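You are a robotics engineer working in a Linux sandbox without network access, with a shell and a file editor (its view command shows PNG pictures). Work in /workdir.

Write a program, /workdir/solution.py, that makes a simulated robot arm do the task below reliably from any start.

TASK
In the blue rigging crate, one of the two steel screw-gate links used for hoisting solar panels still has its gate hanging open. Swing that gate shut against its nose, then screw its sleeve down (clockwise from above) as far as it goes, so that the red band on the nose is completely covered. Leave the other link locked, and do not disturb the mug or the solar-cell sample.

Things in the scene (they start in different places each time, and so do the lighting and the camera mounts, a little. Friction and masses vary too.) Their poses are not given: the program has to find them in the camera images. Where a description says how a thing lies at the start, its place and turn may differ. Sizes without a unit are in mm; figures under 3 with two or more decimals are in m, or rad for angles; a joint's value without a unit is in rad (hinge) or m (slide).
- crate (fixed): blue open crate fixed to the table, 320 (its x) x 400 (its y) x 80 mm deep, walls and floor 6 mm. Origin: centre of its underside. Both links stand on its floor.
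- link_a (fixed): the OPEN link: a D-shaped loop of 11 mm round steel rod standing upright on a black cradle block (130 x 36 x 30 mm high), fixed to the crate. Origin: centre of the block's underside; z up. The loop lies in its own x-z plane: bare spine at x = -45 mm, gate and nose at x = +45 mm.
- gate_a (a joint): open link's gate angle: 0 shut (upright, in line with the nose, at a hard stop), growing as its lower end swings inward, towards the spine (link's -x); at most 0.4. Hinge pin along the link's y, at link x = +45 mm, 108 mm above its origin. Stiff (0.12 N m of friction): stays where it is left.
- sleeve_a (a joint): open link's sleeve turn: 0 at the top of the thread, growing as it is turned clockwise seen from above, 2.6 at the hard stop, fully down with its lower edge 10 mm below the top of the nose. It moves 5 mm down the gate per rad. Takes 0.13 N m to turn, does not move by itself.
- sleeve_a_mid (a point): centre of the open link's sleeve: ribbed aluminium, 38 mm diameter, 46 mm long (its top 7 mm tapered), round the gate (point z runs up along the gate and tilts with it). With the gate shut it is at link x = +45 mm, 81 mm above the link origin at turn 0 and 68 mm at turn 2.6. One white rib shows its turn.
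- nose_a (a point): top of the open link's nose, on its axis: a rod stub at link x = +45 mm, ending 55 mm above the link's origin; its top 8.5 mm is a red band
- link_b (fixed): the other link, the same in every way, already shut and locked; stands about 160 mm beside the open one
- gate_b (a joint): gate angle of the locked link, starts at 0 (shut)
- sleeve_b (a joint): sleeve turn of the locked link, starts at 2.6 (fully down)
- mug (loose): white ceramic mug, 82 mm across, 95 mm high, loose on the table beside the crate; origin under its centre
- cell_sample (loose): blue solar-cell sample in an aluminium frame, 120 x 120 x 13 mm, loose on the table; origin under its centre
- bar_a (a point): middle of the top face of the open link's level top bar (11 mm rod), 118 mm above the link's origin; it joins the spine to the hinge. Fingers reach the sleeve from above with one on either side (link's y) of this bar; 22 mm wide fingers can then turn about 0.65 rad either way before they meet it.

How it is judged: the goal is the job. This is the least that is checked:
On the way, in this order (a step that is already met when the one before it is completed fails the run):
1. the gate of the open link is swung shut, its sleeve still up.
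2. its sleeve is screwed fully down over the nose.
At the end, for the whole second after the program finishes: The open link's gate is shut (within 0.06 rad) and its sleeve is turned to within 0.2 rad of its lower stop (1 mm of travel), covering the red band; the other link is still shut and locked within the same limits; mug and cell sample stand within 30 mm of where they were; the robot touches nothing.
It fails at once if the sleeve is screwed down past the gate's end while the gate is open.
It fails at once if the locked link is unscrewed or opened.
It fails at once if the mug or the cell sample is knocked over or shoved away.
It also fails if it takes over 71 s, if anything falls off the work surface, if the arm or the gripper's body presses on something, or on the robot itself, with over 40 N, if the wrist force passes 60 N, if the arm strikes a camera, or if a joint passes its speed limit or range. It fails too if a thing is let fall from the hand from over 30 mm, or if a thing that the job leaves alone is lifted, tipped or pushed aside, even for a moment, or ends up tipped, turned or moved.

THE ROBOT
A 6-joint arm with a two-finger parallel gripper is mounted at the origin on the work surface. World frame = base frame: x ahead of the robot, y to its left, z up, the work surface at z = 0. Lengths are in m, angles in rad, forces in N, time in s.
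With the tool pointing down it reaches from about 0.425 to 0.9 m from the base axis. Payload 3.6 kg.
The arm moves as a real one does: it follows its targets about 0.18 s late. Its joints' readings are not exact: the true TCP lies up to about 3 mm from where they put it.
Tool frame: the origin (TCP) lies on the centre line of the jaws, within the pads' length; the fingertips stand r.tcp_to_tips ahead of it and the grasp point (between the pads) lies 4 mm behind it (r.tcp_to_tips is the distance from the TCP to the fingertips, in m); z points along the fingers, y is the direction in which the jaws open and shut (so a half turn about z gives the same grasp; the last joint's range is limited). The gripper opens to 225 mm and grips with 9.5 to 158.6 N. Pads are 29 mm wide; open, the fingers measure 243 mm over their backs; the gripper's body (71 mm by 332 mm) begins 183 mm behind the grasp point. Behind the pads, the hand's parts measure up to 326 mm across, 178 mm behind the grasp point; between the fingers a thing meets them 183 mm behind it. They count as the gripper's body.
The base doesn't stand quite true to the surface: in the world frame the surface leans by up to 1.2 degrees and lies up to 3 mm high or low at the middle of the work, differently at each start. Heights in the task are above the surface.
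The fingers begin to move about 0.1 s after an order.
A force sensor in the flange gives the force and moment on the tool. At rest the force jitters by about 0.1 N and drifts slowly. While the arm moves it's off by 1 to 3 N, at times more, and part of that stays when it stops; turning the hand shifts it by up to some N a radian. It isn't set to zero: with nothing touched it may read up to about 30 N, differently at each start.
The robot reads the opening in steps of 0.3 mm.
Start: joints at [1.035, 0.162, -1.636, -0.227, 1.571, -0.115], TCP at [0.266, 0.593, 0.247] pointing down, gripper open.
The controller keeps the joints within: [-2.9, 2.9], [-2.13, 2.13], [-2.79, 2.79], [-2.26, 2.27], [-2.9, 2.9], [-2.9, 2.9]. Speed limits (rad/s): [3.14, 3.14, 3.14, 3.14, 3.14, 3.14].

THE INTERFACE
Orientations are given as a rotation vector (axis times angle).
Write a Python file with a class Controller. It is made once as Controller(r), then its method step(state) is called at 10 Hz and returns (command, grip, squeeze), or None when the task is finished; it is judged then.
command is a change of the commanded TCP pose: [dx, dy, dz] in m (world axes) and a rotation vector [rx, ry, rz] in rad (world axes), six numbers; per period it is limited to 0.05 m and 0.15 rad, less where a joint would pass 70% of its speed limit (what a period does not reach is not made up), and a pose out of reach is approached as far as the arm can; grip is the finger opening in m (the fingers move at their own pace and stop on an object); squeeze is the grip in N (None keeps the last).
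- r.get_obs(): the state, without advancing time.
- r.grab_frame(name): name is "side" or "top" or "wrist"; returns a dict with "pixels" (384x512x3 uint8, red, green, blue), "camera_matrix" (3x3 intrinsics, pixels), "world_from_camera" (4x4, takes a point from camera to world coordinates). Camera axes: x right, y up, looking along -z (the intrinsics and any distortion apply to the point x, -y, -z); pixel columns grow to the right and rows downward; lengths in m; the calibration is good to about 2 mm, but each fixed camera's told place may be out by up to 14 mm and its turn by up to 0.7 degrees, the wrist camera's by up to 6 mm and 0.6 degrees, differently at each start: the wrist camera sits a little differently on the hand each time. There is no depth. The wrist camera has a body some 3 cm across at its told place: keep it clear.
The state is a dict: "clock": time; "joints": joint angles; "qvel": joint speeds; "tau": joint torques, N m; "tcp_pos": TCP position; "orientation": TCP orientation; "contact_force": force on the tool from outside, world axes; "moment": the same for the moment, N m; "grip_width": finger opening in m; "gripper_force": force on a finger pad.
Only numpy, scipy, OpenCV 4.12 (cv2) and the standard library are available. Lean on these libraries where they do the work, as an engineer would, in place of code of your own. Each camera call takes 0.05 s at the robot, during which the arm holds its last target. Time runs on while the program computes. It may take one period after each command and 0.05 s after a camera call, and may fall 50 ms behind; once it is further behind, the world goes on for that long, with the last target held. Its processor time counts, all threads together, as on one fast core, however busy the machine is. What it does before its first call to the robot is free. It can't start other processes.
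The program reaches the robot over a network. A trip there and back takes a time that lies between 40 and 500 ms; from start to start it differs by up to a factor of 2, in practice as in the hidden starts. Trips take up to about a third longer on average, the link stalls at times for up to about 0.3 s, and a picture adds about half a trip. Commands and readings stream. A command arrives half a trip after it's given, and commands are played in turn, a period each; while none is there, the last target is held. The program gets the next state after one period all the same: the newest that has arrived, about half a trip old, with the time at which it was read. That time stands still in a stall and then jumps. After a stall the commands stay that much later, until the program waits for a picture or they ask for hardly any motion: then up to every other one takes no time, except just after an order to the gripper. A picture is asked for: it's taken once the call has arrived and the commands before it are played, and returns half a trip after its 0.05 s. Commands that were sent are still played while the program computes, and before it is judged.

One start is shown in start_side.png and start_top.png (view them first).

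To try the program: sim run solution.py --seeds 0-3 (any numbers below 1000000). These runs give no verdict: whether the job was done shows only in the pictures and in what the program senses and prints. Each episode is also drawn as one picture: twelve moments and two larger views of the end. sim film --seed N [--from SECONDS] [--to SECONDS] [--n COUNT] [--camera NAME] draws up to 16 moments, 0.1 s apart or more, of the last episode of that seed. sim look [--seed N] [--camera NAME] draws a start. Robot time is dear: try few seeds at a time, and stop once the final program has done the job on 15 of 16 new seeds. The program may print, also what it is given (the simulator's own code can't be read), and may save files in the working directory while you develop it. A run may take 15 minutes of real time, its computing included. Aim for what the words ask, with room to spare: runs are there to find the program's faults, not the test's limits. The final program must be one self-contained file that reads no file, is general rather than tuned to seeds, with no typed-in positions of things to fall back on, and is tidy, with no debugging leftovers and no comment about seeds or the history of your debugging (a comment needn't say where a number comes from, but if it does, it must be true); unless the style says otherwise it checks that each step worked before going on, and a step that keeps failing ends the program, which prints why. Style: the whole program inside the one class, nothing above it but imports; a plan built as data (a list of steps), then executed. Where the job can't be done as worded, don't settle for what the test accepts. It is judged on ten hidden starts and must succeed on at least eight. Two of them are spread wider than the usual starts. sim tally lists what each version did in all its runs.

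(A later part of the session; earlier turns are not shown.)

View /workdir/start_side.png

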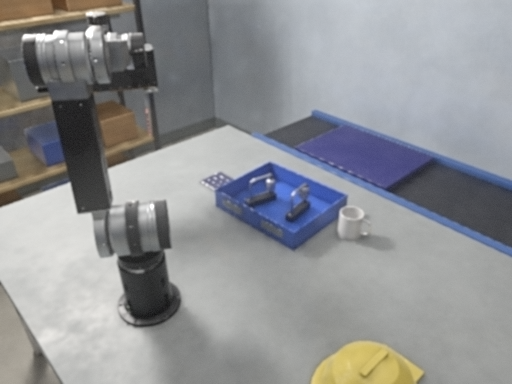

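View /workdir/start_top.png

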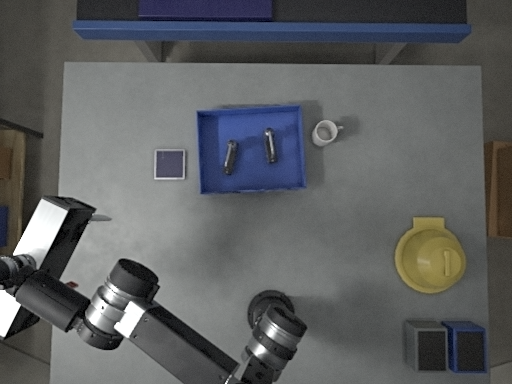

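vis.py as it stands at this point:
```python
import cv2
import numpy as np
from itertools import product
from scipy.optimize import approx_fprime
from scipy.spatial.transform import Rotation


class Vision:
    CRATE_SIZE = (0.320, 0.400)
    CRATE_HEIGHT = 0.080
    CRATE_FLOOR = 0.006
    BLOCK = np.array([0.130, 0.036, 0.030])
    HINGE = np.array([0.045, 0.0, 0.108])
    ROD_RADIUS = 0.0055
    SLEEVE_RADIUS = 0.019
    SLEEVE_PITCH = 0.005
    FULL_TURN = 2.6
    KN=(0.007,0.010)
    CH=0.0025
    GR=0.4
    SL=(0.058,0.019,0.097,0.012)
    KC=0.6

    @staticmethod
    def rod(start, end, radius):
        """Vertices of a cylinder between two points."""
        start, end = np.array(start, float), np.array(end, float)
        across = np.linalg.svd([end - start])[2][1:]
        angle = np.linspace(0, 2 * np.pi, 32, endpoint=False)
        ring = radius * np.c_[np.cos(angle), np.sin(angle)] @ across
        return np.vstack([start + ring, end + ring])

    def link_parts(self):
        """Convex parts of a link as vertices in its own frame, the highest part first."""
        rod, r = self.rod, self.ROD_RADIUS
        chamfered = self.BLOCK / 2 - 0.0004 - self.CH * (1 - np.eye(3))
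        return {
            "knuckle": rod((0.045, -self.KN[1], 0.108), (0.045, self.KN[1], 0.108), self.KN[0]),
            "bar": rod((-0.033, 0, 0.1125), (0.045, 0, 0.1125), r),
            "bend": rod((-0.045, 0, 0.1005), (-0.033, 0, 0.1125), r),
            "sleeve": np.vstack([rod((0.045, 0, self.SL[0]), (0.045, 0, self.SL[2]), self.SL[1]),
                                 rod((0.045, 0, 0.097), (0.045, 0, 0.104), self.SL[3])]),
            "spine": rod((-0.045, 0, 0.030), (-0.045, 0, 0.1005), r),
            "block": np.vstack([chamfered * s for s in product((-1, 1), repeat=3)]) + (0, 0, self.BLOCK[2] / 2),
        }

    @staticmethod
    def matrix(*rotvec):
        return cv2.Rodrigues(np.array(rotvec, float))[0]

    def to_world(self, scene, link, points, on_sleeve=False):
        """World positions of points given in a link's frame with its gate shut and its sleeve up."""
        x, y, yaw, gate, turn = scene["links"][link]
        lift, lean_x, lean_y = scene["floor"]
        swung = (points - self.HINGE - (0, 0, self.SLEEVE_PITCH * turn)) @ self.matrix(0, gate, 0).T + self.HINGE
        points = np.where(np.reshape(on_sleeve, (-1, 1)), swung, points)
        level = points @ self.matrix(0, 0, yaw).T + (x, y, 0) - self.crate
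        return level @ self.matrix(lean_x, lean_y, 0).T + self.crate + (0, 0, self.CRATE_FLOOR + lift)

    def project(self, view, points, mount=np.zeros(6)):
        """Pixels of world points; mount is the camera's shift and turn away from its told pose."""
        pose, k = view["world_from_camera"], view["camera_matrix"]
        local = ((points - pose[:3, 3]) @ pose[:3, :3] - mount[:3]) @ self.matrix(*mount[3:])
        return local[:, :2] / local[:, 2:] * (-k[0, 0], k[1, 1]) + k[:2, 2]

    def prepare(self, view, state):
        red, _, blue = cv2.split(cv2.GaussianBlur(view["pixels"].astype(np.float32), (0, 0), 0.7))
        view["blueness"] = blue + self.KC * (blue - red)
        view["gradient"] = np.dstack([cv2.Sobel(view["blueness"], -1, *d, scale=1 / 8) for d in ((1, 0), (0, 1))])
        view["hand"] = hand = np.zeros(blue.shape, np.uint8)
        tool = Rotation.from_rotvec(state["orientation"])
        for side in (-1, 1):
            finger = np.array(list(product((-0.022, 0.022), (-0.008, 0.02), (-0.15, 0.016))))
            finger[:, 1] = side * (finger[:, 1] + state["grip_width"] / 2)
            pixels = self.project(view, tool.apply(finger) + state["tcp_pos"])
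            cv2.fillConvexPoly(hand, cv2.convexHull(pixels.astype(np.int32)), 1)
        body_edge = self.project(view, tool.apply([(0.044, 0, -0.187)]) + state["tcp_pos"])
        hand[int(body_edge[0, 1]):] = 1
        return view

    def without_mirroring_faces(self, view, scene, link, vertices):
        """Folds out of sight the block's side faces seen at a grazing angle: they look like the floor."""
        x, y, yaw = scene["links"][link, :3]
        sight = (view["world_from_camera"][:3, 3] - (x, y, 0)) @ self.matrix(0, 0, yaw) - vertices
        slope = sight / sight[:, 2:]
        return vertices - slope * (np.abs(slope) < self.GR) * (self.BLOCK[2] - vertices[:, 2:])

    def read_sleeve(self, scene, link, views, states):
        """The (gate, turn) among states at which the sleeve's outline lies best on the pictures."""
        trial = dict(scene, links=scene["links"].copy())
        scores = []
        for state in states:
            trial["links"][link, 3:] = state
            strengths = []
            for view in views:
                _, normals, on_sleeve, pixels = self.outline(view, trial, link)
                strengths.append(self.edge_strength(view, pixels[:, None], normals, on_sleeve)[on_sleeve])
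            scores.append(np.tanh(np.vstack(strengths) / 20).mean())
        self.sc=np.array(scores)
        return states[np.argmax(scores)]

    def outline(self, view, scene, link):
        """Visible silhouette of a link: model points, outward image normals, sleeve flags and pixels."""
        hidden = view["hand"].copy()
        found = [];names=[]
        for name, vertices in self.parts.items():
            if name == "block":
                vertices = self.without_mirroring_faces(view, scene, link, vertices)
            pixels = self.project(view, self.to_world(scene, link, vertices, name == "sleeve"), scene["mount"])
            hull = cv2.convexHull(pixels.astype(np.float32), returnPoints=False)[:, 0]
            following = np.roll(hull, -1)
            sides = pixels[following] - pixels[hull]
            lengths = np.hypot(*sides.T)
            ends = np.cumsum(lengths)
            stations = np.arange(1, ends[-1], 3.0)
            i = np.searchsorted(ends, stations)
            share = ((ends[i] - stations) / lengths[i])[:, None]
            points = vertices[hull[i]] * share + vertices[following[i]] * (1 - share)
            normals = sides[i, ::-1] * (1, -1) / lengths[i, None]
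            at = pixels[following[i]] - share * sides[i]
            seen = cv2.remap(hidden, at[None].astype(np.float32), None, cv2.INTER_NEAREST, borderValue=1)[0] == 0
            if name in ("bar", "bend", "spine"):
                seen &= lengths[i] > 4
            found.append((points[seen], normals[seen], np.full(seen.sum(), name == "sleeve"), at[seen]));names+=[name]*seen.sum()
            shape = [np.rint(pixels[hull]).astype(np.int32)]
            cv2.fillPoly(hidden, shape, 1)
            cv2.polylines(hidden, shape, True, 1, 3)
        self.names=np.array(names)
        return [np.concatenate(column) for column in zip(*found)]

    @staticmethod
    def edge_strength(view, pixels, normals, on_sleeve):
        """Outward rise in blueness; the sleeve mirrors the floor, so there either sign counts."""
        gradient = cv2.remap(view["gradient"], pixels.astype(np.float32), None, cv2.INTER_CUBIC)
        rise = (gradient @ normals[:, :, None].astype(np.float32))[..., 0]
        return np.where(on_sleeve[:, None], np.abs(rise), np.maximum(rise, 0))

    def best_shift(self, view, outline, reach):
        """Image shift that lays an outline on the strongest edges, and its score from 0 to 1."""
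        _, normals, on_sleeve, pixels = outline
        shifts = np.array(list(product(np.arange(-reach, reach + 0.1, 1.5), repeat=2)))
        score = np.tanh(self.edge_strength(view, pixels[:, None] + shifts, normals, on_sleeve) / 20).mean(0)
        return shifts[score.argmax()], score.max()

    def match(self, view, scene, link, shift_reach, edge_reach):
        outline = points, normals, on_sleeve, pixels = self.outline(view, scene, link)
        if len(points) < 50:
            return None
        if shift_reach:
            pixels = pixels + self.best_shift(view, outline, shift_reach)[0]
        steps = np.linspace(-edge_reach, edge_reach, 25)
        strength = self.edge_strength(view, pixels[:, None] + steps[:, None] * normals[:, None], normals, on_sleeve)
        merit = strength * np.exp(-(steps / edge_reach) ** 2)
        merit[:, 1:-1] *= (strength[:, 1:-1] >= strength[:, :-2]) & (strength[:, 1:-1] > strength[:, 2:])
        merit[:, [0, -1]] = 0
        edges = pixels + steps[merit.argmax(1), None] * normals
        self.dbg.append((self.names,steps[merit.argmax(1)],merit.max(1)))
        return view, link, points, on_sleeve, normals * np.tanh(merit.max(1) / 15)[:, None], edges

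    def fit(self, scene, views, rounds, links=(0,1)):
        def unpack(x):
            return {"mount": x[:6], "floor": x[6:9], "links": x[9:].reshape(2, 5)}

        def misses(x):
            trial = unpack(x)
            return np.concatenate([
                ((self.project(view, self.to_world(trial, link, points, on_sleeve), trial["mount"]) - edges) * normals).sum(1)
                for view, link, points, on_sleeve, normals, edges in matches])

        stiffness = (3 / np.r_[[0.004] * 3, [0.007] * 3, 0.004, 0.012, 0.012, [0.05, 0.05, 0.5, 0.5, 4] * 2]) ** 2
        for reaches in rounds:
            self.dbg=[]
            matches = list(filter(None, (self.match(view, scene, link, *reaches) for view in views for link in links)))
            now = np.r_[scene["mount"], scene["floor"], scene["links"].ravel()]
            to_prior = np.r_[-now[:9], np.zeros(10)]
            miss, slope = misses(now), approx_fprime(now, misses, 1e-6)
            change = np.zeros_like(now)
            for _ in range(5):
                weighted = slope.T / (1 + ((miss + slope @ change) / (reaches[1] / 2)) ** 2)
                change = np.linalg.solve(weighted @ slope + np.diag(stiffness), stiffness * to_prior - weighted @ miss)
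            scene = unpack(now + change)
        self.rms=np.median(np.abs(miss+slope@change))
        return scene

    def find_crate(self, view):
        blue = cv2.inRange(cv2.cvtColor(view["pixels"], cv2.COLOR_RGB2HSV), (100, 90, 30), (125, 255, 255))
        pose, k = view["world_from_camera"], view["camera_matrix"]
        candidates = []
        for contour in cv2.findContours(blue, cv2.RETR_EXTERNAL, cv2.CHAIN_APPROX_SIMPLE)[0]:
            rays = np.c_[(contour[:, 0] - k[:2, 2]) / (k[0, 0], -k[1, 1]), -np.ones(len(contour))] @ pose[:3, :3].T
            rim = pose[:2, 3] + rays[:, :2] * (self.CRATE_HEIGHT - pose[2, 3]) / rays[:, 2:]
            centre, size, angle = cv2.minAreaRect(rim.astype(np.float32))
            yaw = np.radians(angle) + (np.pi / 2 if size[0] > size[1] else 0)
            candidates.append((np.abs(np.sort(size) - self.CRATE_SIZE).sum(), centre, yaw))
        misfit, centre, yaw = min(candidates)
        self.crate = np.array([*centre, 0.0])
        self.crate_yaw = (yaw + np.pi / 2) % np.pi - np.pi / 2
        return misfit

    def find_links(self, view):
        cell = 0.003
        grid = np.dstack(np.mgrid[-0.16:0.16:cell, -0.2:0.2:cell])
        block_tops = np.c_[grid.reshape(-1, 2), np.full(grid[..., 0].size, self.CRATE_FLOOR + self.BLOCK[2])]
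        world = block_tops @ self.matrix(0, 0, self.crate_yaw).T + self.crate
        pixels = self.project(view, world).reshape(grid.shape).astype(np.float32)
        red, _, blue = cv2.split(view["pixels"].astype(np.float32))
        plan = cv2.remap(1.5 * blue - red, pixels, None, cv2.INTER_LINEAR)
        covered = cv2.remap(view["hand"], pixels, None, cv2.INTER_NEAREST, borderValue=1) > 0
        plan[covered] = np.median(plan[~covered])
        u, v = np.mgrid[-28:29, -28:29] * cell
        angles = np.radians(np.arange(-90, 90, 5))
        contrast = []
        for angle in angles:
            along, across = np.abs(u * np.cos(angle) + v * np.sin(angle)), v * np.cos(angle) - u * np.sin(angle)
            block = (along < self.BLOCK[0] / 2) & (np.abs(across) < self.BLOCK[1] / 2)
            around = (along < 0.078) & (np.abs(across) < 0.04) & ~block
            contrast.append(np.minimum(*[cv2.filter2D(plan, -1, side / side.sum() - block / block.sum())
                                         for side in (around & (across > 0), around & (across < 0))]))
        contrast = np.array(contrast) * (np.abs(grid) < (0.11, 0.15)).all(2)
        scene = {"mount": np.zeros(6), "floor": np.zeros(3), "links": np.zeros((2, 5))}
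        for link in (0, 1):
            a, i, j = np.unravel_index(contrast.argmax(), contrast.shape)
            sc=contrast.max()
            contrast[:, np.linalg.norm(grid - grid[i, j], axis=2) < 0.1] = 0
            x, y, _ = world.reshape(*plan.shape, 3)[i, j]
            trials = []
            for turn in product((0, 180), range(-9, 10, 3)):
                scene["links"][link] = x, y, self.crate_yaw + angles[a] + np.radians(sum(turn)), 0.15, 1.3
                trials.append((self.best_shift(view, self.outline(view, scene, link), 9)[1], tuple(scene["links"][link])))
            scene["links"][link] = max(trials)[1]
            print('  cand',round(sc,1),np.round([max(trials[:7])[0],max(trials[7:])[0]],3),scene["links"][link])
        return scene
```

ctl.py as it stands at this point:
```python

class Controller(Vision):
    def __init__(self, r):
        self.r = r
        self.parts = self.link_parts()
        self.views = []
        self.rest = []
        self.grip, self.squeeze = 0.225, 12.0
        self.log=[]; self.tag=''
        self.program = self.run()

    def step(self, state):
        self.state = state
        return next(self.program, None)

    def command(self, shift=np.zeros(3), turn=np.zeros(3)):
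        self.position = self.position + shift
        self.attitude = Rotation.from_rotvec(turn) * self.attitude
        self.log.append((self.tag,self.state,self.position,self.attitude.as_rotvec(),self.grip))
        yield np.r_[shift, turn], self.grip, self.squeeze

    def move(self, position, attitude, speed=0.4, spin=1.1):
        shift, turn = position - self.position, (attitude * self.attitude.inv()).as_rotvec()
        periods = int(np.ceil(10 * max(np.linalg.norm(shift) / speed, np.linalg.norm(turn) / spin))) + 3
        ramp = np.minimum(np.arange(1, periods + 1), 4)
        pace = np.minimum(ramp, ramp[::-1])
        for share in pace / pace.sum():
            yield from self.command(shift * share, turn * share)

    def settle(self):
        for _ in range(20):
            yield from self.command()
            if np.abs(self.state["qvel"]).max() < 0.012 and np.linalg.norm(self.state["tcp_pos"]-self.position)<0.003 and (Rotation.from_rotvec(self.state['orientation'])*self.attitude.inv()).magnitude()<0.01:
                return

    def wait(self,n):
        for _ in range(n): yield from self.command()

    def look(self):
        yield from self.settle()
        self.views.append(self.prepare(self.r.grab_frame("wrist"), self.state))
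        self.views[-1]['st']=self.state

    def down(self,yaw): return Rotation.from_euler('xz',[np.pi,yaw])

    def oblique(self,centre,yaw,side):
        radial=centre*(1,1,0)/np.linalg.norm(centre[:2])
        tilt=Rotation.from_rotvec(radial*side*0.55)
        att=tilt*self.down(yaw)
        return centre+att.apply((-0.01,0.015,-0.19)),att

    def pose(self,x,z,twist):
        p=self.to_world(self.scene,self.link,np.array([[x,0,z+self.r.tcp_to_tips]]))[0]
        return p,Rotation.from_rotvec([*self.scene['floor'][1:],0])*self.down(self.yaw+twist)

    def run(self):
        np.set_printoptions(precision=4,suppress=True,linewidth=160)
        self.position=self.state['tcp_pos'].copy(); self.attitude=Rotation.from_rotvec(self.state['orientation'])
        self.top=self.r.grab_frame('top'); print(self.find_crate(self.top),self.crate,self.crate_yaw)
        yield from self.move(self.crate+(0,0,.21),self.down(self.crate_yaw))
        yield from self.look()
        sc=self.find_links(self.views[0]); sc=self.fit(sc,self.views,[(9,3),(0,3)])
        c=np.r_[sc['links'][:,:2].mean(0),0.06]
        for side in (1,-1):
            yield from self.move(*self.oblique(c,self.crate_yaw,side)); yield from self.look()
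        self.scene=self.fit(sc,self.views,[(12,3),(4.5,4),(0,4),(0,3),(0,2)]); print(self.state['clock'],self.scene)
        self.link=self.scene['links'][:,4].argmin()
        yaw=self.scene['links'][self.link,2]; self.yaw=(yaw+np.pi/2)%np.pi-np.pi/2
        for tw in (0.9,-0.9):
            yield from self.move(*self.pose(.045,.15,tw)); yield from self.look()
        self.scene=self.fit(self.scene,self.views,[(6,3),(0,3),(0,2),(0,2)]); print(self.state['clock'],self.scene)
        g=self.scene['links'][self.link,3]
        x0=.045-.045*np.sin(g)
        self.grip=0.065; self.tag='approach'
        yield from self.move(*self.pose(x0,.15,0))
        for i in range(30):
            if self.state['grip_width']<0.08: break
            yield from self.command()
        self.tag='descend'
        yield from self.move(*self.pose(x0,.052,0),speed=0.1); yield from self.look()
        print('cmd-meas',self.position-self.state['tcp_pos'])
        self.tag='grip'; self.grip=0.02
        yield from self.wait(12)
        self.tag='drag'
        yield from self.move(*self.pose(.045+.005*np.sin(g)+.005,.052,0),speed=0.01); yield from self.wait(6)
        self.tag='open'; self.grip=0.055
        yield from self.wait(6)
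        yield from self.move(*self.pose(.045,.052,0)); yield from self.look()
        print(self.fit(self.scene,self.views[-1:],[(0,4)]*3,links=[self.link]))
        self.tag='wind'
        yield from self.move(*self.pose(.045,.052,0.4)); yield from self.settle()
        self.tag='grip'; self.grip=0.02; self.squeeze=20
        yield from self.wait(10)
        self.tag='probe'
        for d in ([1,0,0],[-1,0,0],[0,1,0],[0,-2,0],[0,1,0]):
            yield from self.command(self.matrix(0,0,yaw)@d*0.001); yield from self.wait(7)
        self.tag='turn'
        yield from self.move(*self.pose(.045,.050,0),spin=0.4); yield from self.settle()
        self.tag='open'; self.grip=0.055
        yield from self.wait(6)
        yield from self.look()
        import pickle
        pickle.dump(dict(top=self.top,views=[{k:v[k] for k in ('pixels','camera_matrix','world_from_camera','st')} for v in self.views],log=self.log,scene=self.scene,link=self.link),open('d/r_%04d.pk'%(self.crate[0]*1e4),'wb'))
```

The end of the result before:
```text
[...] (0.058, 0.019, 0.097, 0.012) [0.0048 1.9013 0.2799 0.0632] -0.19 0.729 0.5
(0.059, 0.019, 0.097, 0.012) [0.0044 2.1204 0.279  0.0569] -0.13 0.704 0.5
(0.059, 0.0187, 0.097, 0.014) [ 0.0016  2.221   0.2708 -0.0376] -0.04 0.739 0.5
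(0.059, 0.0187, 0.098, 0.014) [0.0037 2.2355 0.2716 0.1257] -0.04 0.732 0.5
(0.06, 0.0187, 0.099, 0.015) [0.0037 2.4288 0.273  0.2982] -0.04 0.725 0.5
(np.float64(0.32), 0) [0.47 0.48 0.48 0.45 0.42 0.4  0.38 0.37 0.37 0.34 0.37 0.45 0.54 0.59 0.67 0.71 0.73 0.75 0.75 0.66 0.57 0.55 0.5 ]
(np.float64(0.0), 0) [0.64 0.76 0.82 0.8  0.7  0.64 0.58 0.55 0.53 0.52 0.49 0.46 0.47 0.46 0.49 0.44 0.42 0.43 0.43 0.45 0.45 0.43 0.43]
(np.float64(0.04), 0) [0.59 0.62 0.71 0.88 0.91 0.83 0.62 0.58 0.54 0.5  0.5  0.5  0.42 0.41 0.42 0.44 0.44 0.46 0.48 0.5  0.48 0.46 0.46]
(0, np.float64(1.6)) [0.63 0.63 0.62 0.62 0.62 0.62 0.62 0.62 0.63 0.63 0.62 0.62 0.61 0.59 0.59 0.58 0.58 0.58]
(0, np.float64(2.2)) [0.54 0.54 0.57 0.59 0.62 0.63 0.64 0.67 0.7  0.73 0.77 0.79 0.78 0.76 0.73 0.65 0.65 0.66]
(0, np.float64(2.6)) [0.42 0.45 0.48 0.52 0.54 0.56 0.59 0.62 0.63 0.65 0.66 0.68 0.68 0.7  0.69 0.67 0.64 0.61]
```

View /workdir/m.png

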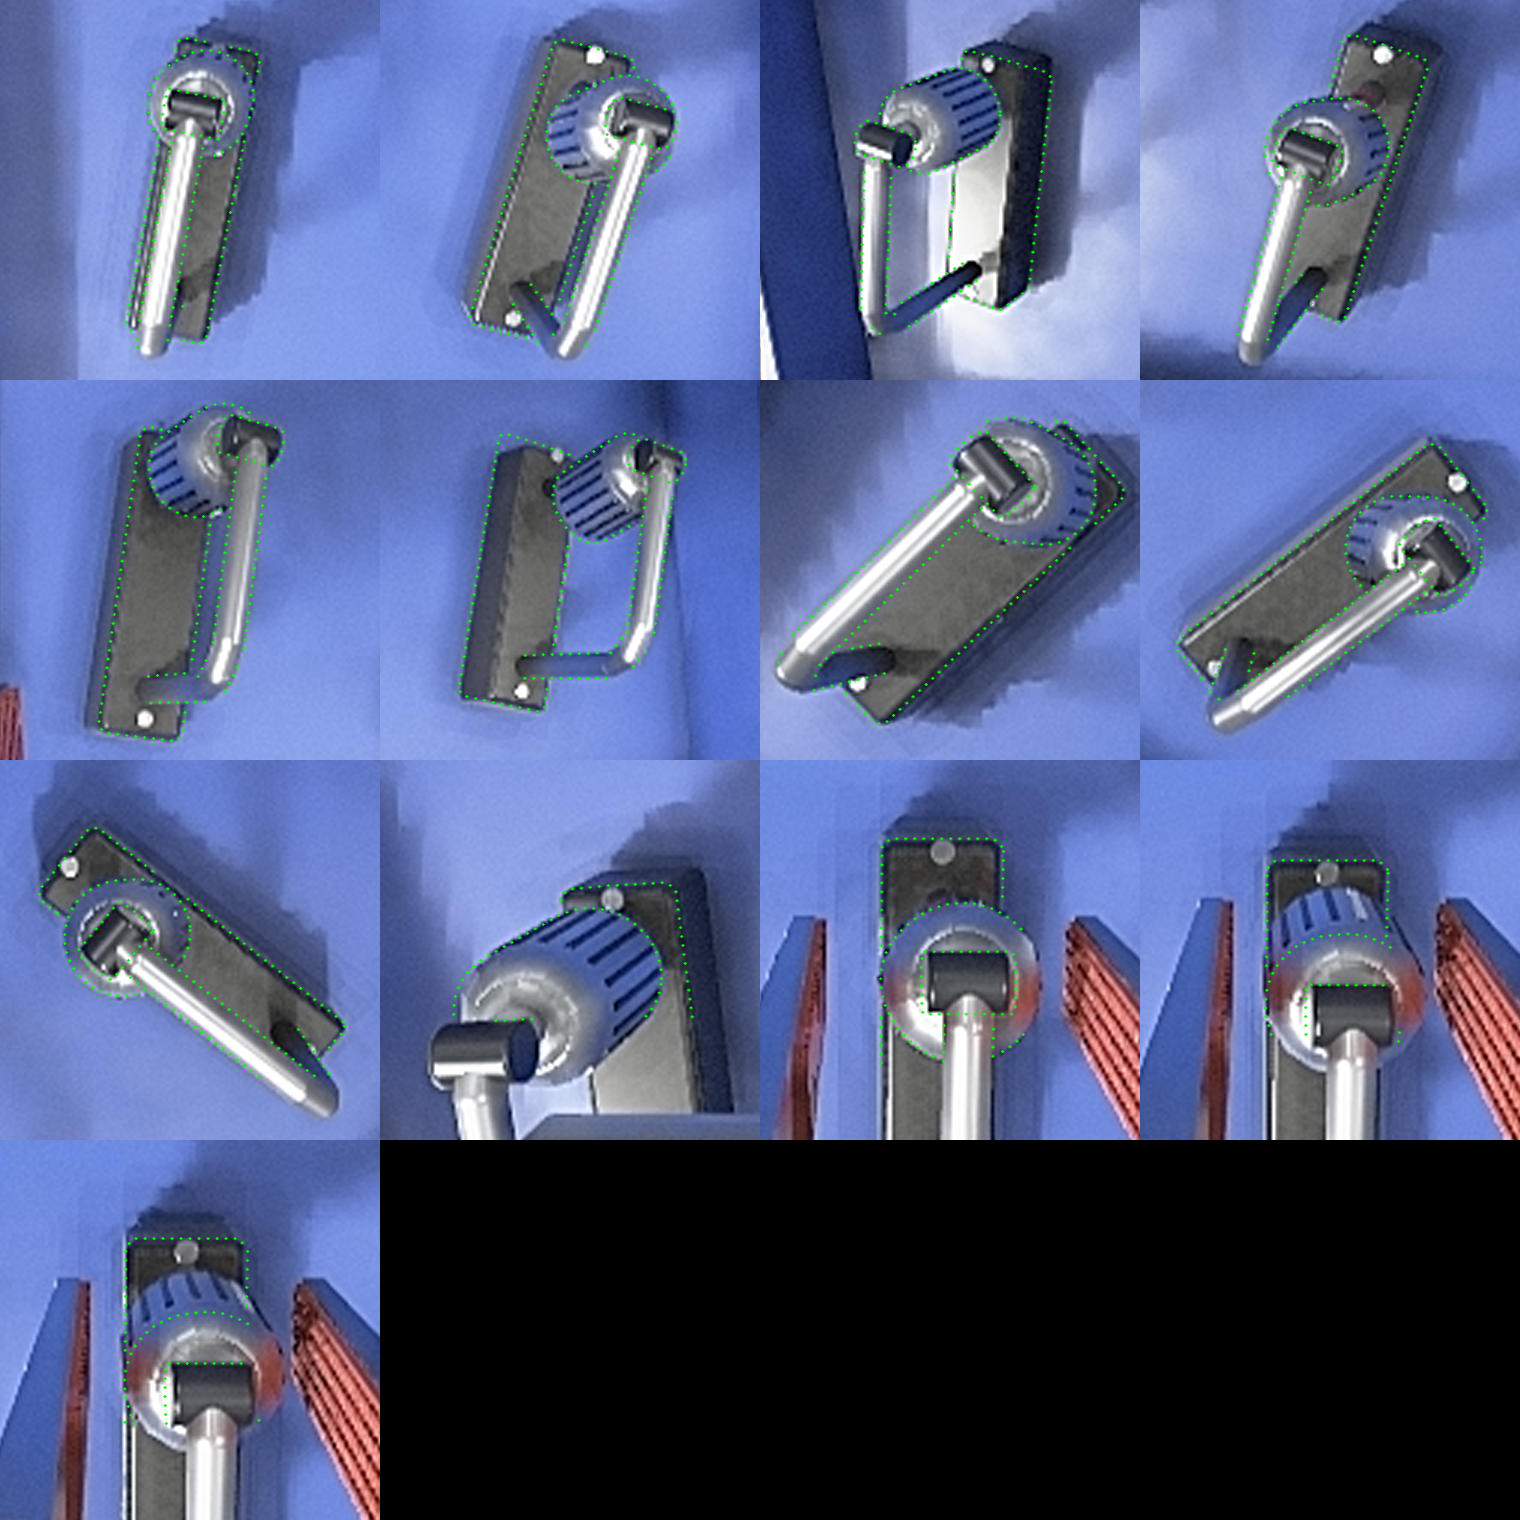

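```bash
cd /workdir; cat > solution.py <<'E'
from itertools import product

import cv2
import numpy as np
from scipy.optimize import approx_fprime
from scipy.spatial.transform import Rotation


class Controller:
    """Shuts the gate of the open screw-gate link and screws its sleeve down.

    The links are located by fitting an outline model to several wrist pictures, which also
    calibrates the wrist camera's mount. The sleeve is then pinched and drawn against the gate's
    stop, and turned in short strokes, with the gate pressed shut, until the thread's stop is felt.

    A scene is a dict: "mount" (the wrist camera's shift and turn away from its told pose),
    "floor" (lift and lean of the crate's floor) and "links" (rows of x, y, yaw, gate, turn).
    Units are m, rad, N and s; speeds of guarded motions are per control period.
    """

    # The crate and the links.
    CRATE_SIZE = (0.320, 0.400)
    CRATE_HEIGHT = 0.080
    CRATE_FLOOR = 0.006
    BLOCK = np.array([0.130, 0.036, 0.030])
    HINGE = np.array([0.045, 0.0, 0.108])
    ROD_RADIUS = 0.0055
    SLEEVE_RADIUS = 0.019
    PITCH = 0.005
    FULL_TURN = 2.6

    # Looking. Fit rounds are (reach of the whole outline, reach of each edge point) in pixels.
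    OVERVIEW_HEIGHT = 0.21
    VIEW_TILT = 0.55
    VIEW_TWIST = 0.9
    ROUGH_ROUNDS = ((12, 3), (4.5, 4), (0, 4), (0, 3), (0, 2))
    FINE_ROUNDS = ((6, 3), (0, 3), (0, 3), (0, 2), (0, 2))
    MIN_FIT_SCORE = 0.35
    GATE_SHUT = 0.035
    LOOKS_DOWN = 1.7

    # Handling. Heights are those of the fingertips above the link's origin.
    HOVER_HEIGHT = 0.150
    GRIP_HEIGHT = 0.054
    WIDE_OPEN = 0.225
    AJAR = 0.060
    GATE_SQUEEZE = 14.0
    GATE_SPEED = 0.001
    GATE_STOP_FORCE = 17.0
    HOLD_SHUT_FORCE = 10.0
    TURN_SQUEEZE = 35.0
    TURN_SPEED = 0.05
    HALF_STROKE = 0.4
    STOP_TORQUE = 0.45
    COMPLIANCE = 0.00003
    BUMP_FORCE = 20.0
    MAX_FORCE = 45.0

    ATTEMPTS = 3
    LAST_RETRY_TIME = 58.0

    def __init__(self, r):
        self.r = r
        self.parts = self.link_parts()
        self.grip, self.squeeze = self.WIDE_OPEN, self.GATE_SQUEEZE
        self.state = None
        self.at_sleeve = False
        self.turned = 0.0
        self.plan = [
            ("find the crate", self.find_crate, self.check_crate),
            ("find the open link", self.survey, self.check_links),
            ("measure the open link", self.measure, self.check_links),
            ("shut the gate", self.shut_gate, self.check_gate),
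            ("screw the sleeve down", self.screw_down, self.check_locked),
        ]
        self.program = self.execute()

    def step(self, state):
        self.fresh = self.state is None or state["clock"] > self.state["clock"]
        self.state = state
        return next(self.program, None)

    def execute(self):
        """Runs the plan. An action yields commands; it or its check raises RuntimeError on failure."""
        self.adopt_measured_pose()
        for name, action, check in self.plan:
            for self.attempt in range(self.ATTEMPTS):
                try:
                    yield from action()
                    check()
                    break
                except RuntimeError as fault:
                    print(f"Could not {name}: {fault}.")
                    yield from self.withdraw()
                    if self.attempt == self.ATTEMPTS - 1 or self.state["clock"] > self.LAST_RETRY_TIME:
                        print(f"Giving up: could not {name}.")
                        return
        print("The gate is shut and its sleeve is down on its stop.")

    @staticmethod
    def require(condition, fault):
        if not condition:
            raise RuntimeError(fault)

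    # ---------------------------------------------------------------- steps of the plan

    def find_crate(self):
        yield from self.send()
        self.crate_misfit, self.crate, self.crate_yaw = self.detect_crate(self.r.grab_frame("top"))

    def check_crate(self):
        self.require(self.crate_misfit < 0.08, "nothing blue has the crate's size")

    def survey(self):
        """Fits both links to a picture from above and one from either side."""
        yaw = self.handy_yaw(self.crate_yaw, self.crate) + 0.3 * self.attempt
        self.views = [(yield from self.look_from(self.crate + (0, 0, self.OVERVIEW_HEIGHT), self.downward(yaw)))]
        scene = self.fit(self.detect_links(self.views[0]), self.views, ((9, 3), (0, 3)))
        middle = np.r_[scene["links"][:, :2].mean(0), 0.06]
        for side in (1, -1):
            self.views.append((yield from self.look_from(*self.slanting_pose(middle, yaw, side))))
        self.scene = self.fit(scene, self.views, self.ROUGH_ROUNDS)
        self.link = self.scene["links"][:, 4].argmin()

    def measure(self):
        """Adds pictures with the hand twisted both ways above the hinge, which pin down the tool's axis.

        The same two poses show which part of the force sensor's offset turns with the hand.
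        """
        attitudes, forces = [], []
        for twist in (self.VIEW_TWIST, -self.VIEW_TWIST):
            self.views.append((yield from self.look_from(*self.tool_pose(self.HINGE[0], self.HOVER_HEIGHT, twist))))
            attitudes.append(self.measured_attitude().as_matrix())
            forces.append(self.state["contact_force"])
        self.turning_offset = np.linalg.lstsq(attitudes[0] - attitudes[1], forces[0] - forces[1], rcond=0.1)[0]
        self.scene = self.fit(self.scene, self.views, self.FINE_ROUNDS)
        self.gate = self.scene["links"][self.link, 3]

    def check_links(self):
        for link in (0, 1):
            self.require(self.fit_score(link) > self.MIN_FIT_SCORE, "a link does not match the pictures")
        gate, turn = self.scene["links"][self.link, 3:]
        other_gate, other_turn = self.scene["links"][1 - self.link, 3:]
        self.require(gate > other_gate + 0.05 and turn < other_turn - 1.0, "neither link stands out as open")

    def shut_gate(self):
        """Pinches the sleeve lightly, draws it outwards against the gate's stop and looks at the result."""
        swing = 0.045 * np.sin(self.gate)
        yield from self.reach_sleeve(self.HINGE[0] - swing, 0.0)
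        yield from self.pinch(self.GATE_SQUEEZE)
        outward = self.link_axes()[0]
        for _ in range(int((1.1 * swing + 0.012) / self.GATE_SPEED)):
            if -self.load()[0] @ outward > self.GATE_STOP_FORCE:
                break
            give = self.give_way()
            yield from self.send(give + outward * (self.GATE_SPEED - give @ outward))
        yield from self.hold_shut(4)
        self.centre_link_on_jaws()
        yield from self.release()
        view = yield from self.look_from(*self.tool_pose(self.HINGE[0], self.GRIP_HEIGHT, 0.0))
        self.gate, _ = self.read_sleeve(view, [(gate, 0.0) for gate in np.arange(-0.03, 0.41, 0.01)])

    def check_gate(self):
        self.require(self.gate < self.GATE_SHUT, f"it still stands {self.gate:.2f} rad open")

    def screw_down(self):
        """Turns the sleeve stroke by stroke up to its stop, then backs off and looks at it from the side."""
        stopped = False
        limit = max(self.turned, self.FULL_TURN) + 1.0
        while not stopped:
            self.require(self.turned < limit, "the fingers turn without meeting a stop")
            yield from self.reach_sleeve(self.HINGE[0], self.HALF_STROKE)
            yield from self.pinch(self.TURN_SQUEEZE)
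            yield from self.press_shut()
            stopped = yield from self.stroke()
            yield from self.release()
        yield from self.withdraw()
        sleeve = self.to_world(self.scene, self.link, np.array([[0.03, 0, 0.07]]))[0]
        side = 1 if np.cross(self.crate, sleeve)[2] > 0 else -1
        view = yield from self.look_from(*self.slanting_pose(sleeve, self.tool_yaw(), side))
        self.gate, self.seen_turn = self.read_sleeve(
            view, list(product(np.arange(-0.04, 0.2, 0.04), np.arange(0, 3.3, 0.2))))

    def check_locked(self):
        self.require(self.turned > self.FULL_TURN - 0.3, f"it jammed after {self.turned:.2f} rad")
        self.require(self.seen_turn > self.LOOKS_DOWN and self.gate < 0.06, "it does not look locked")

    # ---------------------------------------------------------------- handling the sleeve

    def reach_sleeve(self, x, twist):
        """Puts the open jaws round the sleeve, coming from above if they are not there yet."""
        grip_pose = self.tool_pose(x, self.GRIP_HEIGHT - self.PITCH * min(self.turned, self.FULL_TURN), twist)
        if not self.at_sleeve:
            self.grip = self.AJAR
            yield from self.travel(*self.tool_pose(x, self.HOVER_HEIGHT, twist))
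            yield from self.wait_until(lambda: self.state["grip_width"] < self.AJAR + 0.005, "the jaws did not narrow")
            self.tare()
            self.at_sleeve = True
        for shift, turn in self.path(*grip_pose, speed=0.09):
            self.require(np.linalg.norm(self.load()[0]) < self.BUMP_FORCE, "the fingers bumped into something")
            yield from self.send(shift, turn)
        yield from self.settle()
        self.tare()

    def pinch(self, squeeze):
        self.grip, self.squeeze = 0.02, squeeze
        yield from self.wait_until(lambda: self.state["gripper_force"] > 0.8 * squeeze, "the jaws closed on nothing")
        width = self.state["grip_width"]
        self.require(abs(width - 2 * self.SLEEVE_RADIUS) < 0.004, f"the jaws hold something {width * 1000:.0f} mm wide")

    def release(self):
        self.grip = self.AJAR
        yield from self.wait_until(lambda: self.state["grip_width"] > self.AJAR - 0.01, "the jaws did not open")

    def withdraw(self):
        """Lets go and lifts the fingers straight up, clear of the link."""
        if self.at_sleeve:
            self.grip = self.AJAR
            yield from self.settle()
            self.grip = self.WIDE_OPEN / 2.5
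            hover, _ = self.tool_pose(self.HINGE[0], self.HOVER_HEIGHT, 0.0)
            yield from self.travel(np.r_[self.position[:2], hover[2]], self.attitude)
            self.at_sleeve = False

    def hold_shut(self, periods):
        for _ in range(periods):
            yield from self.send(self.give_way())

    def press_shut(self):
        """Leans the held sleeve on the gate's stop, so that turning cannot swing the gate open."""
        outward = self.link_axes()[0]
        for _ in range(25):
            if -self.load()[0] @ outward > 0.6 * self.HOLD_SHUT_FORCE:
                return
            yield from self.send(self.give_way() + 0.0003 * outward)
        raise RuntimeError("the gate's stop was not felt")

    def stroke(self):
        """Turns the held sleeve clockwise through one stroke; tells whether it met the thread's stop."""
        up = self.link_axes()[2]
        start = self.measured_attitude()
        sent, waited, blocked = 0.0, 0, 0
        while waited < 4 and blocked < 2:
            near_stop = self.turned + sent > self.FULL_TURN - 0.1
            angle = min(self.TURN_SPEED / (2 if near_stop else 1), 2 * self.HALF_STROKE - sent)
            sent += angle
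            waited += angle < 1e-6 and self.fresh
            yield from self.send(self.give_way() - up * self.PITCH * angle, -up * angle)
            force, moment = self.load()
            if self.fresh:
                blocked = blocked + 1 if (moment + self.PITCH * force) @ up > self.STOP_TORQUE else 0
        self.turned += (start * self.measured_attitude().inv()).as_rotvec() @ up
        return blocked >= 2

    def centre_link_on_jaws(self):
        """The held sleeve centres the hand sideways, more exactly than the pictures do."""
        across = self.link_axes()[1]
        expected, _ = self.tool_pose(self.HINGE[0], self.GRIP_HEIGHT, 0.0)
        self.scene["links"][self.link, :2] += across[:2] * ((self.state["tcp_pos"] - expected) @ across)

    # ---------------------------------------------------------------- force

    def tare(self):
        self.force_zero = self.state["contact_force"] - self.measured_attitude().apply(self.turning_offset)
        self.moment_zero = self.state["moment"]

    def load(self):
        """Force and moment on the tool since the last tare."""
        offset = self.force_zero + self.measured_attitude().apply(self.turning_offset)
        return self.state["contact_force"] - offset, self.state["moment"] - self.moment_zero

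    def give_way(self):
        """One period's shift that yields to every force but the one that keeps the gate shut."""
        force, _ = self.load()
        self.require(np.linalg.norm(force) < self.MAX_FORCE, "the force on the hand grew too large")
        excess = force + self.HOLD_SHUT_FORCE * self.link_axes()[0]
        return np.clip(self.COMPLIANCE * excess, -0.0007, 0.0007) * self.fresh

    # ---------------------------------------------------------------- poses

    @staticmethod
    def downward(yaw):
        return Rotation.from_euler("xz", (np.pi, yaw))

    @staticmethod
    def handy_yaw(yaw, place):
        """Of yaw and its half turn, the one that keeps the last joint nearer its middle at a place."""
        bearing = np.arctan2(place[1], place[0])
        return bearing + (yaw - bearing + np.pi / 2) % np.pi - np.pi / 2

    def tool_yaw(self):
        link = self.scene["links"][self.link]
        return self.handy_yaw(link[2], link[:2])

    def link_axes(self):
        """The open link's axes, as rows: outward (spine to gate), across and up."""
        return (self.matrix(*self.scene["floor"][1:], 0) @ self.matrix(0, 0, self.scene["links"][self.link, 2])).T

    def tool_pose(self, x, height, twist):
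        """TCP pose with the fingertips at (x, 0, height) in the open link and the jaws twisted from its y."""
        position = self.to_world(self.scene, self.link, np.array([[x, 0, height + self.r.tcp_to_tips]]))[0]
        return position, Rotation.from_rotvec((*self.scene["floor"][1:], 0)) * self.downward(self.tool_yaw() + twist)

    def slanting_pose(self, target, yaw, side):
        """TCP pose that views a target from one side, leaning round the base so as to stay in reach."""
        radial = target * (1, 1, 0) / np.linalg.norm(target[:2])
        attitude = Rotation.from_rotvec(radial * side * self.VIEW_TILT) * self.downward(yaw)
        return target + attitude.apply((-0.01, 0.015, -0.19)), attitude

    # ---------------------------------------------------------------- motion

    def measured_attitude(self):
        return Rotation.from_rotvec(self.state["orientation"])

    def adopt_measured_pose(self):
        self.position, self.attitude = np.array(self.state["tcp_pos"]), self.measured_attitude()

    def send(self, shift=np.zeros(3), turn=np.zeros(3)):
        """Gives one period's command and keeps track of the commanded pose."""
        self.position = self.position + shift
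        self.attitude = Rotation.from_rotvec(turn) * self.attitude
        yield np.r_[shift, turn], self.grip, self.squeeze

    def path(self, position, attitude, speed=0.35, spin=1.0):
        """Ramped (shift, turn) commands to a pose, curving round the base so as not to come too near it."""
        turn = (attitude * self.attitude.inv()).as_rotvec()
        periods = int(np.ceil(10 * max(np.linalg.norm(position - self.position) / speed, np.linalg.norm(turn) / spin)))
        pace = np.convolve(np.ones(max(periods, 1)), np.ones(4))
        progress = np.r_[0, np.cumsum(pace) / pace.sum()]
        start, end = (np.array([np.hypot(x, y), np.arctan2(y, x), z]) for x, y, z in (self.position, position))
        radius, bearing, height = (start + np.outer(progress, end - start)).T
        points = np.c_[radius * np.cos(bearing), radius * np.sin(bearing), height]
        return zip(np.diff(points, axis=0), np.outer(np.diff(progress), turn))

    def arrived(self):
        return (np.linalg.norm(self.state["tcp_pos"] - self.position) < 0.003
                and (self.measured_attitude() * self.attitude.inv()).magnitude() < 0.01)

    def settle(self):
        for _ in range(20):
            yield from self.send()
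            if self.arrived() and np.abs(self.state["qvel"]).max() < 0.012:
                return

    def travel(self, position, attitude):
        """Moves through free space, making up once for anything the controller cut short."""
        for _ in range(2):
            for shift, turn in self.path(position, attitude):
                yield from self.send(shift, turn)
            yield from self.settle()
            if self.arrived():
                return
            self.adopt_measured_pose()

    def wait_until(self, condition, fault):
        for _ in range(30):
            if condition():
                return
            yield from self.send()
        raise RuntimeError(fault)

    def look_from(self, position, attitude):
        yield from self.travel(position, attitude)
        return self.prepare(self.r.grab_frame("wrist"))

    # ---------------------------------------------------------------- the model of a link

    @staticmethod
    def matrix(*rotvec):
        return cv2.Rodrigues(np.array(rotvec, float))[0]

    @staticmethod
    def rod(start, end, radius):
        """Vertices of a cylinder between two points."""
        start, end = np.array(start, float), np.array(end, float)
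        across = np.linalg.svd([end - start])[2][1:]
        angle = np.linspace(0, 2 * np.pi, 32, endpoint=False)
        ring = radius * np.c_[np.cos(angle), np.sin(angle)] @ across
        return np.vstack([start + ring, end + ring])

    def link_parts(self):
        """Convex parts of a link, shut and with its sleeve up, as vertices; the highest part first."""
        rod, x = self.rod, self.HINGE[0]
        inset, chamfer = 0.0004, 0.0025
        corner = self.BLOCK / 2 - inset - chamfer * (1 - np.eye(3))
        return {
            "knuckle": rod(self.HINGE - (0, 0.01, 0), self.HINGE + (0, 0.01, 0), 0.007),
            "bar": rod((-0.033, 0, 0.1125), (x, 0, 0.1125), self.ROD_RADIUS),
            "bend": rod((-x, 0, 0.1005), (-0.033, 0, 0.1125), self.ROD_RADIUS),
            "sleeve": np.vstack([rod((x, 0, 0.059), (x, 0, 0.097), self.SLEEVE_RADIUS - inset),
                                 rod((x, 0, 0.097), (x, 0, 0.104), 0.014)]),
            "spine": rod((-x, 0, self.BLOCK[2]), (-x, 0, 0.1005), self.ROD_RADIUS),
            "block": np.vstack([corner * signs for signs in product((-1, 1), repeat=3)]) + (0, 0, self.BLOCK[2] / 2),
        }

    def to_world(self, scene, link, points, on_sleeve=False):
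        """World positions of points of the link model; those on the sleeve follow gate and turn."""
        x, y, yaw, gate, turn = scene["links"][link]
        lift, lean_x, lean_y = scene["floor"]
        swung = (points - self.HINGE - (0, 0, self.PITCH * turn)) @ self.matrix(0, gate, 0).T + self.HINGE
        points = np.where(np.reshape(on_sleeve, (-1, 1)), swung, points)
        level = points @ self.matrix(0, 0, yaw).T + (x, y, 0) - self.crate
        return level @ self.matrix(lean_x, lean_y, 0).T + self.crate + (0, 0, self.CRATE_FLOOR + lift)

    def project(self, view, points, mount=np.zeros(6)):
        pose, k = view["world_from_camera"], view["camera_matrix"]
        local = ((points - pose[:3, 3]) @ pose[:3, :3] - mount[:3]) @ self.matrix(*mount[3:])
        return local[:, :2] / local[:, 2:] * (-k[0, 0], k[1, 1]) + k[:2, 2]

    def outline(self, view, scene, link):
        """Visible silhouette of a link: model points, outward image normals, sleeve flags and pixels."""
        hidden = view["hand"].copy()
        pieces = []
        for name, vertices in self.parts.items():
            pixels = self.project(view, self.to_world(scene, link, vertices, name == "sleeve"), scene["mount"])
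            hull = cv2.convexHull(pixels.astype(np.float32), returnPoints=False)[:, 0]
            following = np.roll(hull, -1)
            sides = pixels[following] - pixels[hull]
            lengths = np.hypot(*sides.T)
            ends = np.cumsum(lengths)
            stations = np.arange(1, ends[-1], 3.0)
            i = np.searchsorted(ends, stations)
            share = ((ends[i] - stations) / lengths[i])[:, None]
            points = vertices[hull[i]] * share + vertices[following[i]] * (1 - share)
            normals = sides[i, ::-1] * (1, -1) / lengths[i, None]
            at = pixels[following[i]] - share * sides[i]
            seen = cv2.remap(hidden, at[None].astype(np.float32), None, cv2.INTER_NEAREST, borderValue=1)[0] == 0
            if name in ("bar", "bend", "spine"):
                seen &= lengths[i] > 4  # A rod's ends are joints, not edges.
            pieces.append((points[seen], normals[seen], np.full(seen.sum(), name == "sleeve"), at[seen]))
            shape = [np.rint(pixels[hull]).astype(np.int32)]
            cv2.fillPoly(hidden, shape, 1)
            cv2.polylines(hidden, shape, True, 1, 3)
        return [np.concatenate(column) for column in zip(*pieces)]

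    # ---------------------------------------------------------------- pictures

    def prepare(self, view):
        """Adds to a wrist picture the gradient of its blueness and a mask of what the hand hides."""
        red, _, blue = cv2.split(cv2.GaussianBlur(view["pixels"].astype(np.float32), (0, 0), 0.7))
        blueness = blue + 0.6 * (blue - red)
        gradient = np.dstack([cv2.Sobel(blueness, -1, dx, dy, scale=1 / 8) for dx, dy in ((1, 0), (0, 1))])
        hand = np.zeros(blue.shape, np.uint8)
        tool, tcp = self.measured_attitude(), self.state["tcp_pos"]
        finger = np.array(list(product((-0.022, 0.022), (-0.006, 0.02), (-0.15, 0.016))))
        finger[:, 1] += self.state["grip_width"] / 2
        for side in (-1, 1):
            pixels = self.project(view, tool.apply(finger * (1, side, 1)) + tcp)
            cv2.fillConvexPoly(hand, cv2.convexHull(pixels.astype(np.int32)), 1)
        body_edge = self.project(view, tool.apply([(0.044, 0, -0.187)]) + tcp)[0]
        hand[int(body_edge[1]):] = 1
        return dict(view, gradient=gradient, hand=hand)

    def detect_crate(self, view):
        """Size misfit, centre and yaw of the blue patch whose outline is most like the crate's rim."""
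        blue = cv2.inRange(cv2.cvtColor(view["pixels"], cv2.COLOR_RGB2HSV), (100, 90, 30), (125, 255, 255))
        pose, k = view["world_from_camera"], view["camera_matrix"]
        candidates = [(np.inf, (0, 0), 0)]
        for contour in cv2.findContours(blue, cv2.RETR_EXTERNAL, cv2.CHAIN_APPROX_SIMPLE)[0]:
            rays = np.c_[(contour[:, 0] - k[:2, 2]) / (k[0, 0], -k[1, 1]), -np.ones(len(contour))] @ pose[:3, :3].T
            rim = pose[:2, 3] + rays[:, :2] * (self.CRATE_HEIGHT - pose[2, 3]) / rays[:, 2:]
            centre, size, angle = cv2.minAreaRect(rim.astype(np.float32))
            yaw = np.radians(angle) + (np.pi / 2 if size[0] > size[1] else 0)
            candidates.append((np.abs(np.sort(size) - self.CRATE_SIZE).sum(), centre, yaw))
        misfit, centre, yaw = min(candidates)
        return misfit, np.array([*centre, 0.0]), yaw

    def detect_links(self, view):
        """A first scene, from the two dark block-sized patches in a plan view of the crate's floor."""
        cell = 0.003
        grid = np.dstack(np.mgrid[-0.16:0.16:cell, -0.2:0.2:cell])
        block_tops = np.dstack([grid, np.full(grid.shape[:2], self.CRATE_FLOOR + self.BLOCK[2])])
        world = block_tops @ self.matrix(0, 0, self.crate_yaw).T + self.crate
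        pixels = self.project(view, world.reshape(-1, 3)).reshape(grid.shape).astype(np.float32)
        red, _, blue = cv2.split(view["pixels"].astype(np.float32))
        floor = cv2.remap(1.5 * blue - red, pixels, None, cv2.INTER_LINEAR)
        covered = cv2.remap(view["hand"], pixels, None, cv2.INTER_NEAREST, borderValue=1) > 0
        floor[covered] = np.median(floor[~covered])

        u, v = np.mgrid[-28:29, -28:29] * cell
        angles = np.radians(np.arange(-90, 90, 5))
        contrast = []
        for angle in angles:
            along, across = np.abs(u * np.cos(angle) + v * np.sin(angle)), v * np.cos(angle) - u * np.sin(angle)
            block = (along < self.BLOCK[0] / 2) & (np.abs(across) < self.BLOCK[1] / 2)
            around = (along < 0.078) & (np.abs(across) < 0.04) & ~block
            contrast.append(np.minimum(*[cv2.filter2D(floor, -1, side / side.sum() - block / block.sum())
                                         for side in (around & (across > 0), around & (across < 0))]))
        contrast = np.array(contrast) * (np.abs(grid) < (0.11, 0.15)).all(2)

        scene = {"mount": np.zeros(6), "floor": np.zeros(3), "links": np.zeros((2, 5))}
        for link in (0, 1):
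            a, i, j = np.unravel_index(contrast.argmax(), contrast.shape)
            contrast[:, np.linalg.norm(grid - grid[i, j], axis=2) < 0.1] = 0
            trials = []
            for flip, tweak in product((0, np.pi), np.radians(np.arange(-9, 10, 3))):
                guess = (*world[i, j, :2], self.crate_yaw + angles[a] + flip + tweak, 0.15, self.FULL_TURN / 2)
                scene["links"][link] = guess
                trials.append((self.best_shift(view, self.outline(view, scene, link), 9)[1], guess))
            scene["links"][link] = max(trials)[1]
        return scene

    @staticmethod
    def edge_strength(view, pixels, normals, on_sleeve):
        """Outward rise in blueness at rows of pixels; the sleeve mirrors the floor, so there a fall counts too."""
        if not len(pixels):
            raise RuntimeError("a link is out of sight")
        gradient = cv2.remap(view["gradient"], pixels.astype(np.float32), None, cv2.INTER_CUBIC)
        rise = (gradient @ normals[:, :, None].astype(np.float32))[..., 0]
        return np.where(on_sleeve[:, None], np.abs(rise), np.maximum(rise, 0))

    def best_shift(self, view, outline, reach):
        """Image shift that lays an outline on the strongest edges, and its score from 0 to 1."""
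        _, normals, on_sleeve, pixels = outline
        shifts = np.array(list(product(np.arange(-reach, reach + 0.1, 1.5), repeat=2)))
        scores = np.tanh(self.edge_strength(view, pixels[:, None] + shifts, normals, on_sleeve) / 20).mean(0)
        return shifts[scores.argmax()], scores.max()

    def match(self, view, scene, link, shift_reach, edge_reach):
        """Pairs a link's outline with the nearby edges in a picture; None if it is hardly in sight."""
        outline = points, normals, on_sleeve, pixels = self.outline(view, scene, link)
        if len(points) < 50:
            return None
        if shift_reach:
            pixels = pixels + self.best_shift(view, outline, shift_reach)[0]
        steps = np.linspace(-edge_reach, edge_reach, 25)
        strength = self.edge_strength(view, pixels[:, None] + steps[:, None] * normals[:, None], normals, on_sleeve)
        steps, inner = steps[1:-1], strength[:, 1:-1]
        peaks = (inner >= strength[:, :-2]) & (inner > strength[:, 2:])
        merit = peaks * inner * np.exp(-(steps / edge_reach) ** 2)
        edges = pixels + steps[merit.argmax(1), None] * normals
        return view, link, points, on_sleeve, normals * np.tanh(merit.max(1) / 15)[:, None], edges

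    def fit(self, scene, views, rounds):
        """Refines a scene: each round matches edges anew and takes one robust Gauss-Newton step."""
        def unpack(x):
            return {"mount": x[:6], "floor": x[6:9], "links": x[9:].reshape(2, 5)}

        def misses(x):
            trial = unpack(x)
            return np.concatenate([
                ((self.project(view, self.to_world(trial, link, points, on_sleeve), trial["mount"]) - edges)
                 * normals).sum(1) for view, link, points, on_sleeve, normals, edges in matches])

        spread = np.r_[[0.004] * 3, [0.007] * 3, 0.004, 0.012, 0.012, [0.05, 0.05, 0.5, 0.5, 4] * 2]
        stiffness = (3 / spread) ** 2
        for shift_reach, edge_reach in rounds:
            matches = [found for view, link in product(views, (0, 1))
                       if (found := self.match(view, scene, link, shift_reach, edge_reach))]
            self.require(matches, "the links are out of sight")
            now = np.r_[scene["mount"], scene["floor"], scene["links"].ravel()]
            to_nominal = np.r_[-now[:9], np.zeros(10)]
            miss, slope = misses(now), approx_fprime(now, misses, 1e-6)
            change = np.zeros_like(now)
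            for _ in range(5):
                weighted = slope.T / (1 + (2 * (miss + slope @ change) / edge_reach) ** 2)
                change = np.linalg.solve(weighted @ slope + np.diag(stiffness),
                                         stiffness * to_nominal - weighted @ miss)
            scene = unpack(now + change)
        return scene

    def fit_score(self, link):
        """How well a fitted link lies on the edges of the three survey pictures, from 0 to 1."""
        return np.mean([self.best_shift(view, self.outline(view, self.scene, link), 0)[1] for view in self.views[:3]])

    def read_sleeve(self, view, states):
        """The (gate, turn) among states at which the open link's sleeve lies best on a picture's edges."""
        trial = dict(self.scene, links=self.scene["links"].copy())

        def score(state):
            trial["links"][self.link, 3:] = state
            outline = self.outline(view, trial, self.link)
            return self.best_shift(view, [column[outline[2]] for column in outline], 0)[1]

        return max(states, key=score)
E
cat > devtail.py <<'E'


class Controller(Controller):
    def __init__(s,r):
        super().__init__(r); s.log=[]; s.all=[]; s.tag=''; s.top=None; s.sc5=None
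        np.set_printoptions(precision=4,suppress=True,linewidth=200)
    def step(s,st):
        out=super().step(st)
        if out is None:
            import pickle
            pickle.dump(dict(top=s.top,views=s.all,log=s.log,scene=s.scene,sc5=s.sc5,link=s.link,crate=s.crate),open('d/r_%04d.pk'%(s.crate[0]*1e4),'wb'))
            print('file r_%04d'%(s.crate[0]*1e4))
        else: s.log.append((s.tag,st,s.position,s.attitude.as_rotvec(),s.grip))
        return out
    def detect_crate(s,v):
        s.top=v; o=super().detect_crate(v); print('crate %.3f'%o[0],o[1][:2],'%.2f'%s.handy_yaw(o[2],o[1])); return o
    def prepare(s,v):
        s.all.append(dict(v,st=s.state)); return super().prepare(v)
    def check_links(s):
        if len(s.views)>3:
            s.sc5={k:v.copy() for k,v in s.scene.items()}
            print('t%.1f'%s.state['clock'],'mount',(s.scene['mount']*1e3).round(1),'floor',(s.scene['floor']*1e3).round(1),'open',s.scene['links'][s.link].round(3),'other',s.scene['links'][1-s.link].round(3),'score %.2f %.2f'%(s.fit_score(0),s.fit_score(1)))
        super().check_links()
    def pinch(s,q):
        s.tag='grip'; yield from super().pinch(q); s.tag='held'
    def release(s):
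        s.tag='open'; yield from super().release(); s.tag='free'
    def centre_link_on_jaws(s):
        a=s.scene['links'][s.link,:2].copy(); super().centre_link_on_jaws()
        print(' y shift %.1f'%((s.scene['links'][s.link,:2]-a)@s.link_axes()[1][:2]*1e3),'F',(s.link_axes()@s.load()[0]).round(1),end='')
    def read_sleeve(s,v,st):
        o=super().read_sleeve(v,st); print(' t%.1f read gate %.2f turn %.1f'%(s.state['clock'],*o)); return o
    def stroke(s):
        s.tag='turn'; L=[]; g=super().stroke()
        try:
            while True:
                c=next(g); f,m=s.load(); A=s.link_axes(); L.append([*(A@f),(m+s.PITCH*f)@A[2],(s.state['tcp_pos']-s.tool_pose(.045,.054,0)[0])@A[0]*1e3]); yield c
        except StopIteration as e:
            L=np.array(L); print('  turned %.2f stop %d Fx %.0f..%.0f |Fy| %.0f Fz %.0f..%.0f T med %.2f max %.2f end %.2f x %.1f..%.1f'%(s.turned,e.value,L[:,0].min(),L[:,0].max(),abs(L[:,1]).max(),L[:,2].min(),L[:,2].max(),np.median(L[:,3]),L[:,3].max(),s.load()[1]@A[2],L[:,4].min(),L[:,4].max())); return e.value
E
cat solution.py devtail.py > dev.py; sim run dev.py --seeds 2-3
```

```text
seed 2: ran (43.33 s, 0.72 s of it while the program computed)
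  peaks (forces smoothed over 0.04 s; joint_speed as a share of its limit): {'wrist_N': 27.69, 'joint_speed': 0.48}
  printed:
    crate 0.002 [ 0.5826 -0.1358] -0.66
    t12.2 mount [-1.1  2.3  2.4  1.1  2.6 -2.5] floor [-3.1  9.7 -1.3] open [ 0.509 -0.189  5.361  0.261  0.307] other [ 0.619 -0.071  5.419  0.002  2.444] score 0.62 0.62
     y shift 0.1 F [-20.9  -3.2  12.7] t20.1 read gate 0.00 turn 0.0
      turned 0.79 stop 0 Fx -21..-9 |Fy| 10 Fz -20..10 T med 0.16 max 0.20 end 0.19 x 0.3..0.8
      turned 1.57 stop 0 Fx -21..-7 |Fy| 10 Fz -19..2 T med 0.17 max 0.19 end 0.21 x -0.3..0.3
      turned 2.35 stop 0 Fx -21..-2 |Fy| 10 Fz -12..5 T med 0.15 max 0.19 end 0.20 x -0.0..0.8
      turned 2.48 stop 1 Fx -8..-4 |Fy| 6 Fz -12..-6 T med 0.06 max 0.63 end 1.21 x -0.0..0.1
     t41.7 read gate 0.00 turn 2.6
    The gate is shut and its sleeve is down on its stop.
    file r_5826
seed 3: ran (45.89 s, 1.07 s of it while the program computed)
  peaks (forces smoothed over 0.04 s; joint_speed as a share of its limit): {'wrist_N': 27.52, 'joint_speed': 0.44}
  printed:
    crate 0.002 [ 0.5885 -0.1839] 0.02
    Could not find the open link: neither link stands out as open.
    t18.3 mount [ 0.2  0.1 -0.2 -0.9 -0.9 -7.4] floor [-2.7  7.2 -8.8] open [ 0.598 -0.255 -0.184  0.248  0.393] other [ 0.562 -0.092  0.039  0.067  4.129] score 0.60 0.59
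     y shift 0.4 F [-23.1  -0.9  12.3] t25.9 read gate 0.00 turn 0.0
      turned 0.79 stop 0 Fx -21..-7 |Fy| 8 Fz -14..7 T med 0.15 max 0.17 end 0.17 x 0.8..1.4
      turned 1.58 stop 0 Fx -23..-11 |Fy| 3 Fz -17..10 T med 0.14 max 0.16 end 0.15 x 0.4..0.9
      turned 2.34 stop 1 Fx -23..-7 |Fy| 8 Fz -21..12 T med 0.14 max 0.95 end 0.99 x 0.8..1.3
     t44.4 read gate 0.00 turn 2.4
    The gate is shut and its sleeve is down on its stop.
    file r_5885
seed 2 drawn, picture: /workdir/pics/film_6_2.png
seed 3 drawn, picture: /workdir/pics/film_6_3.png
2 run
```

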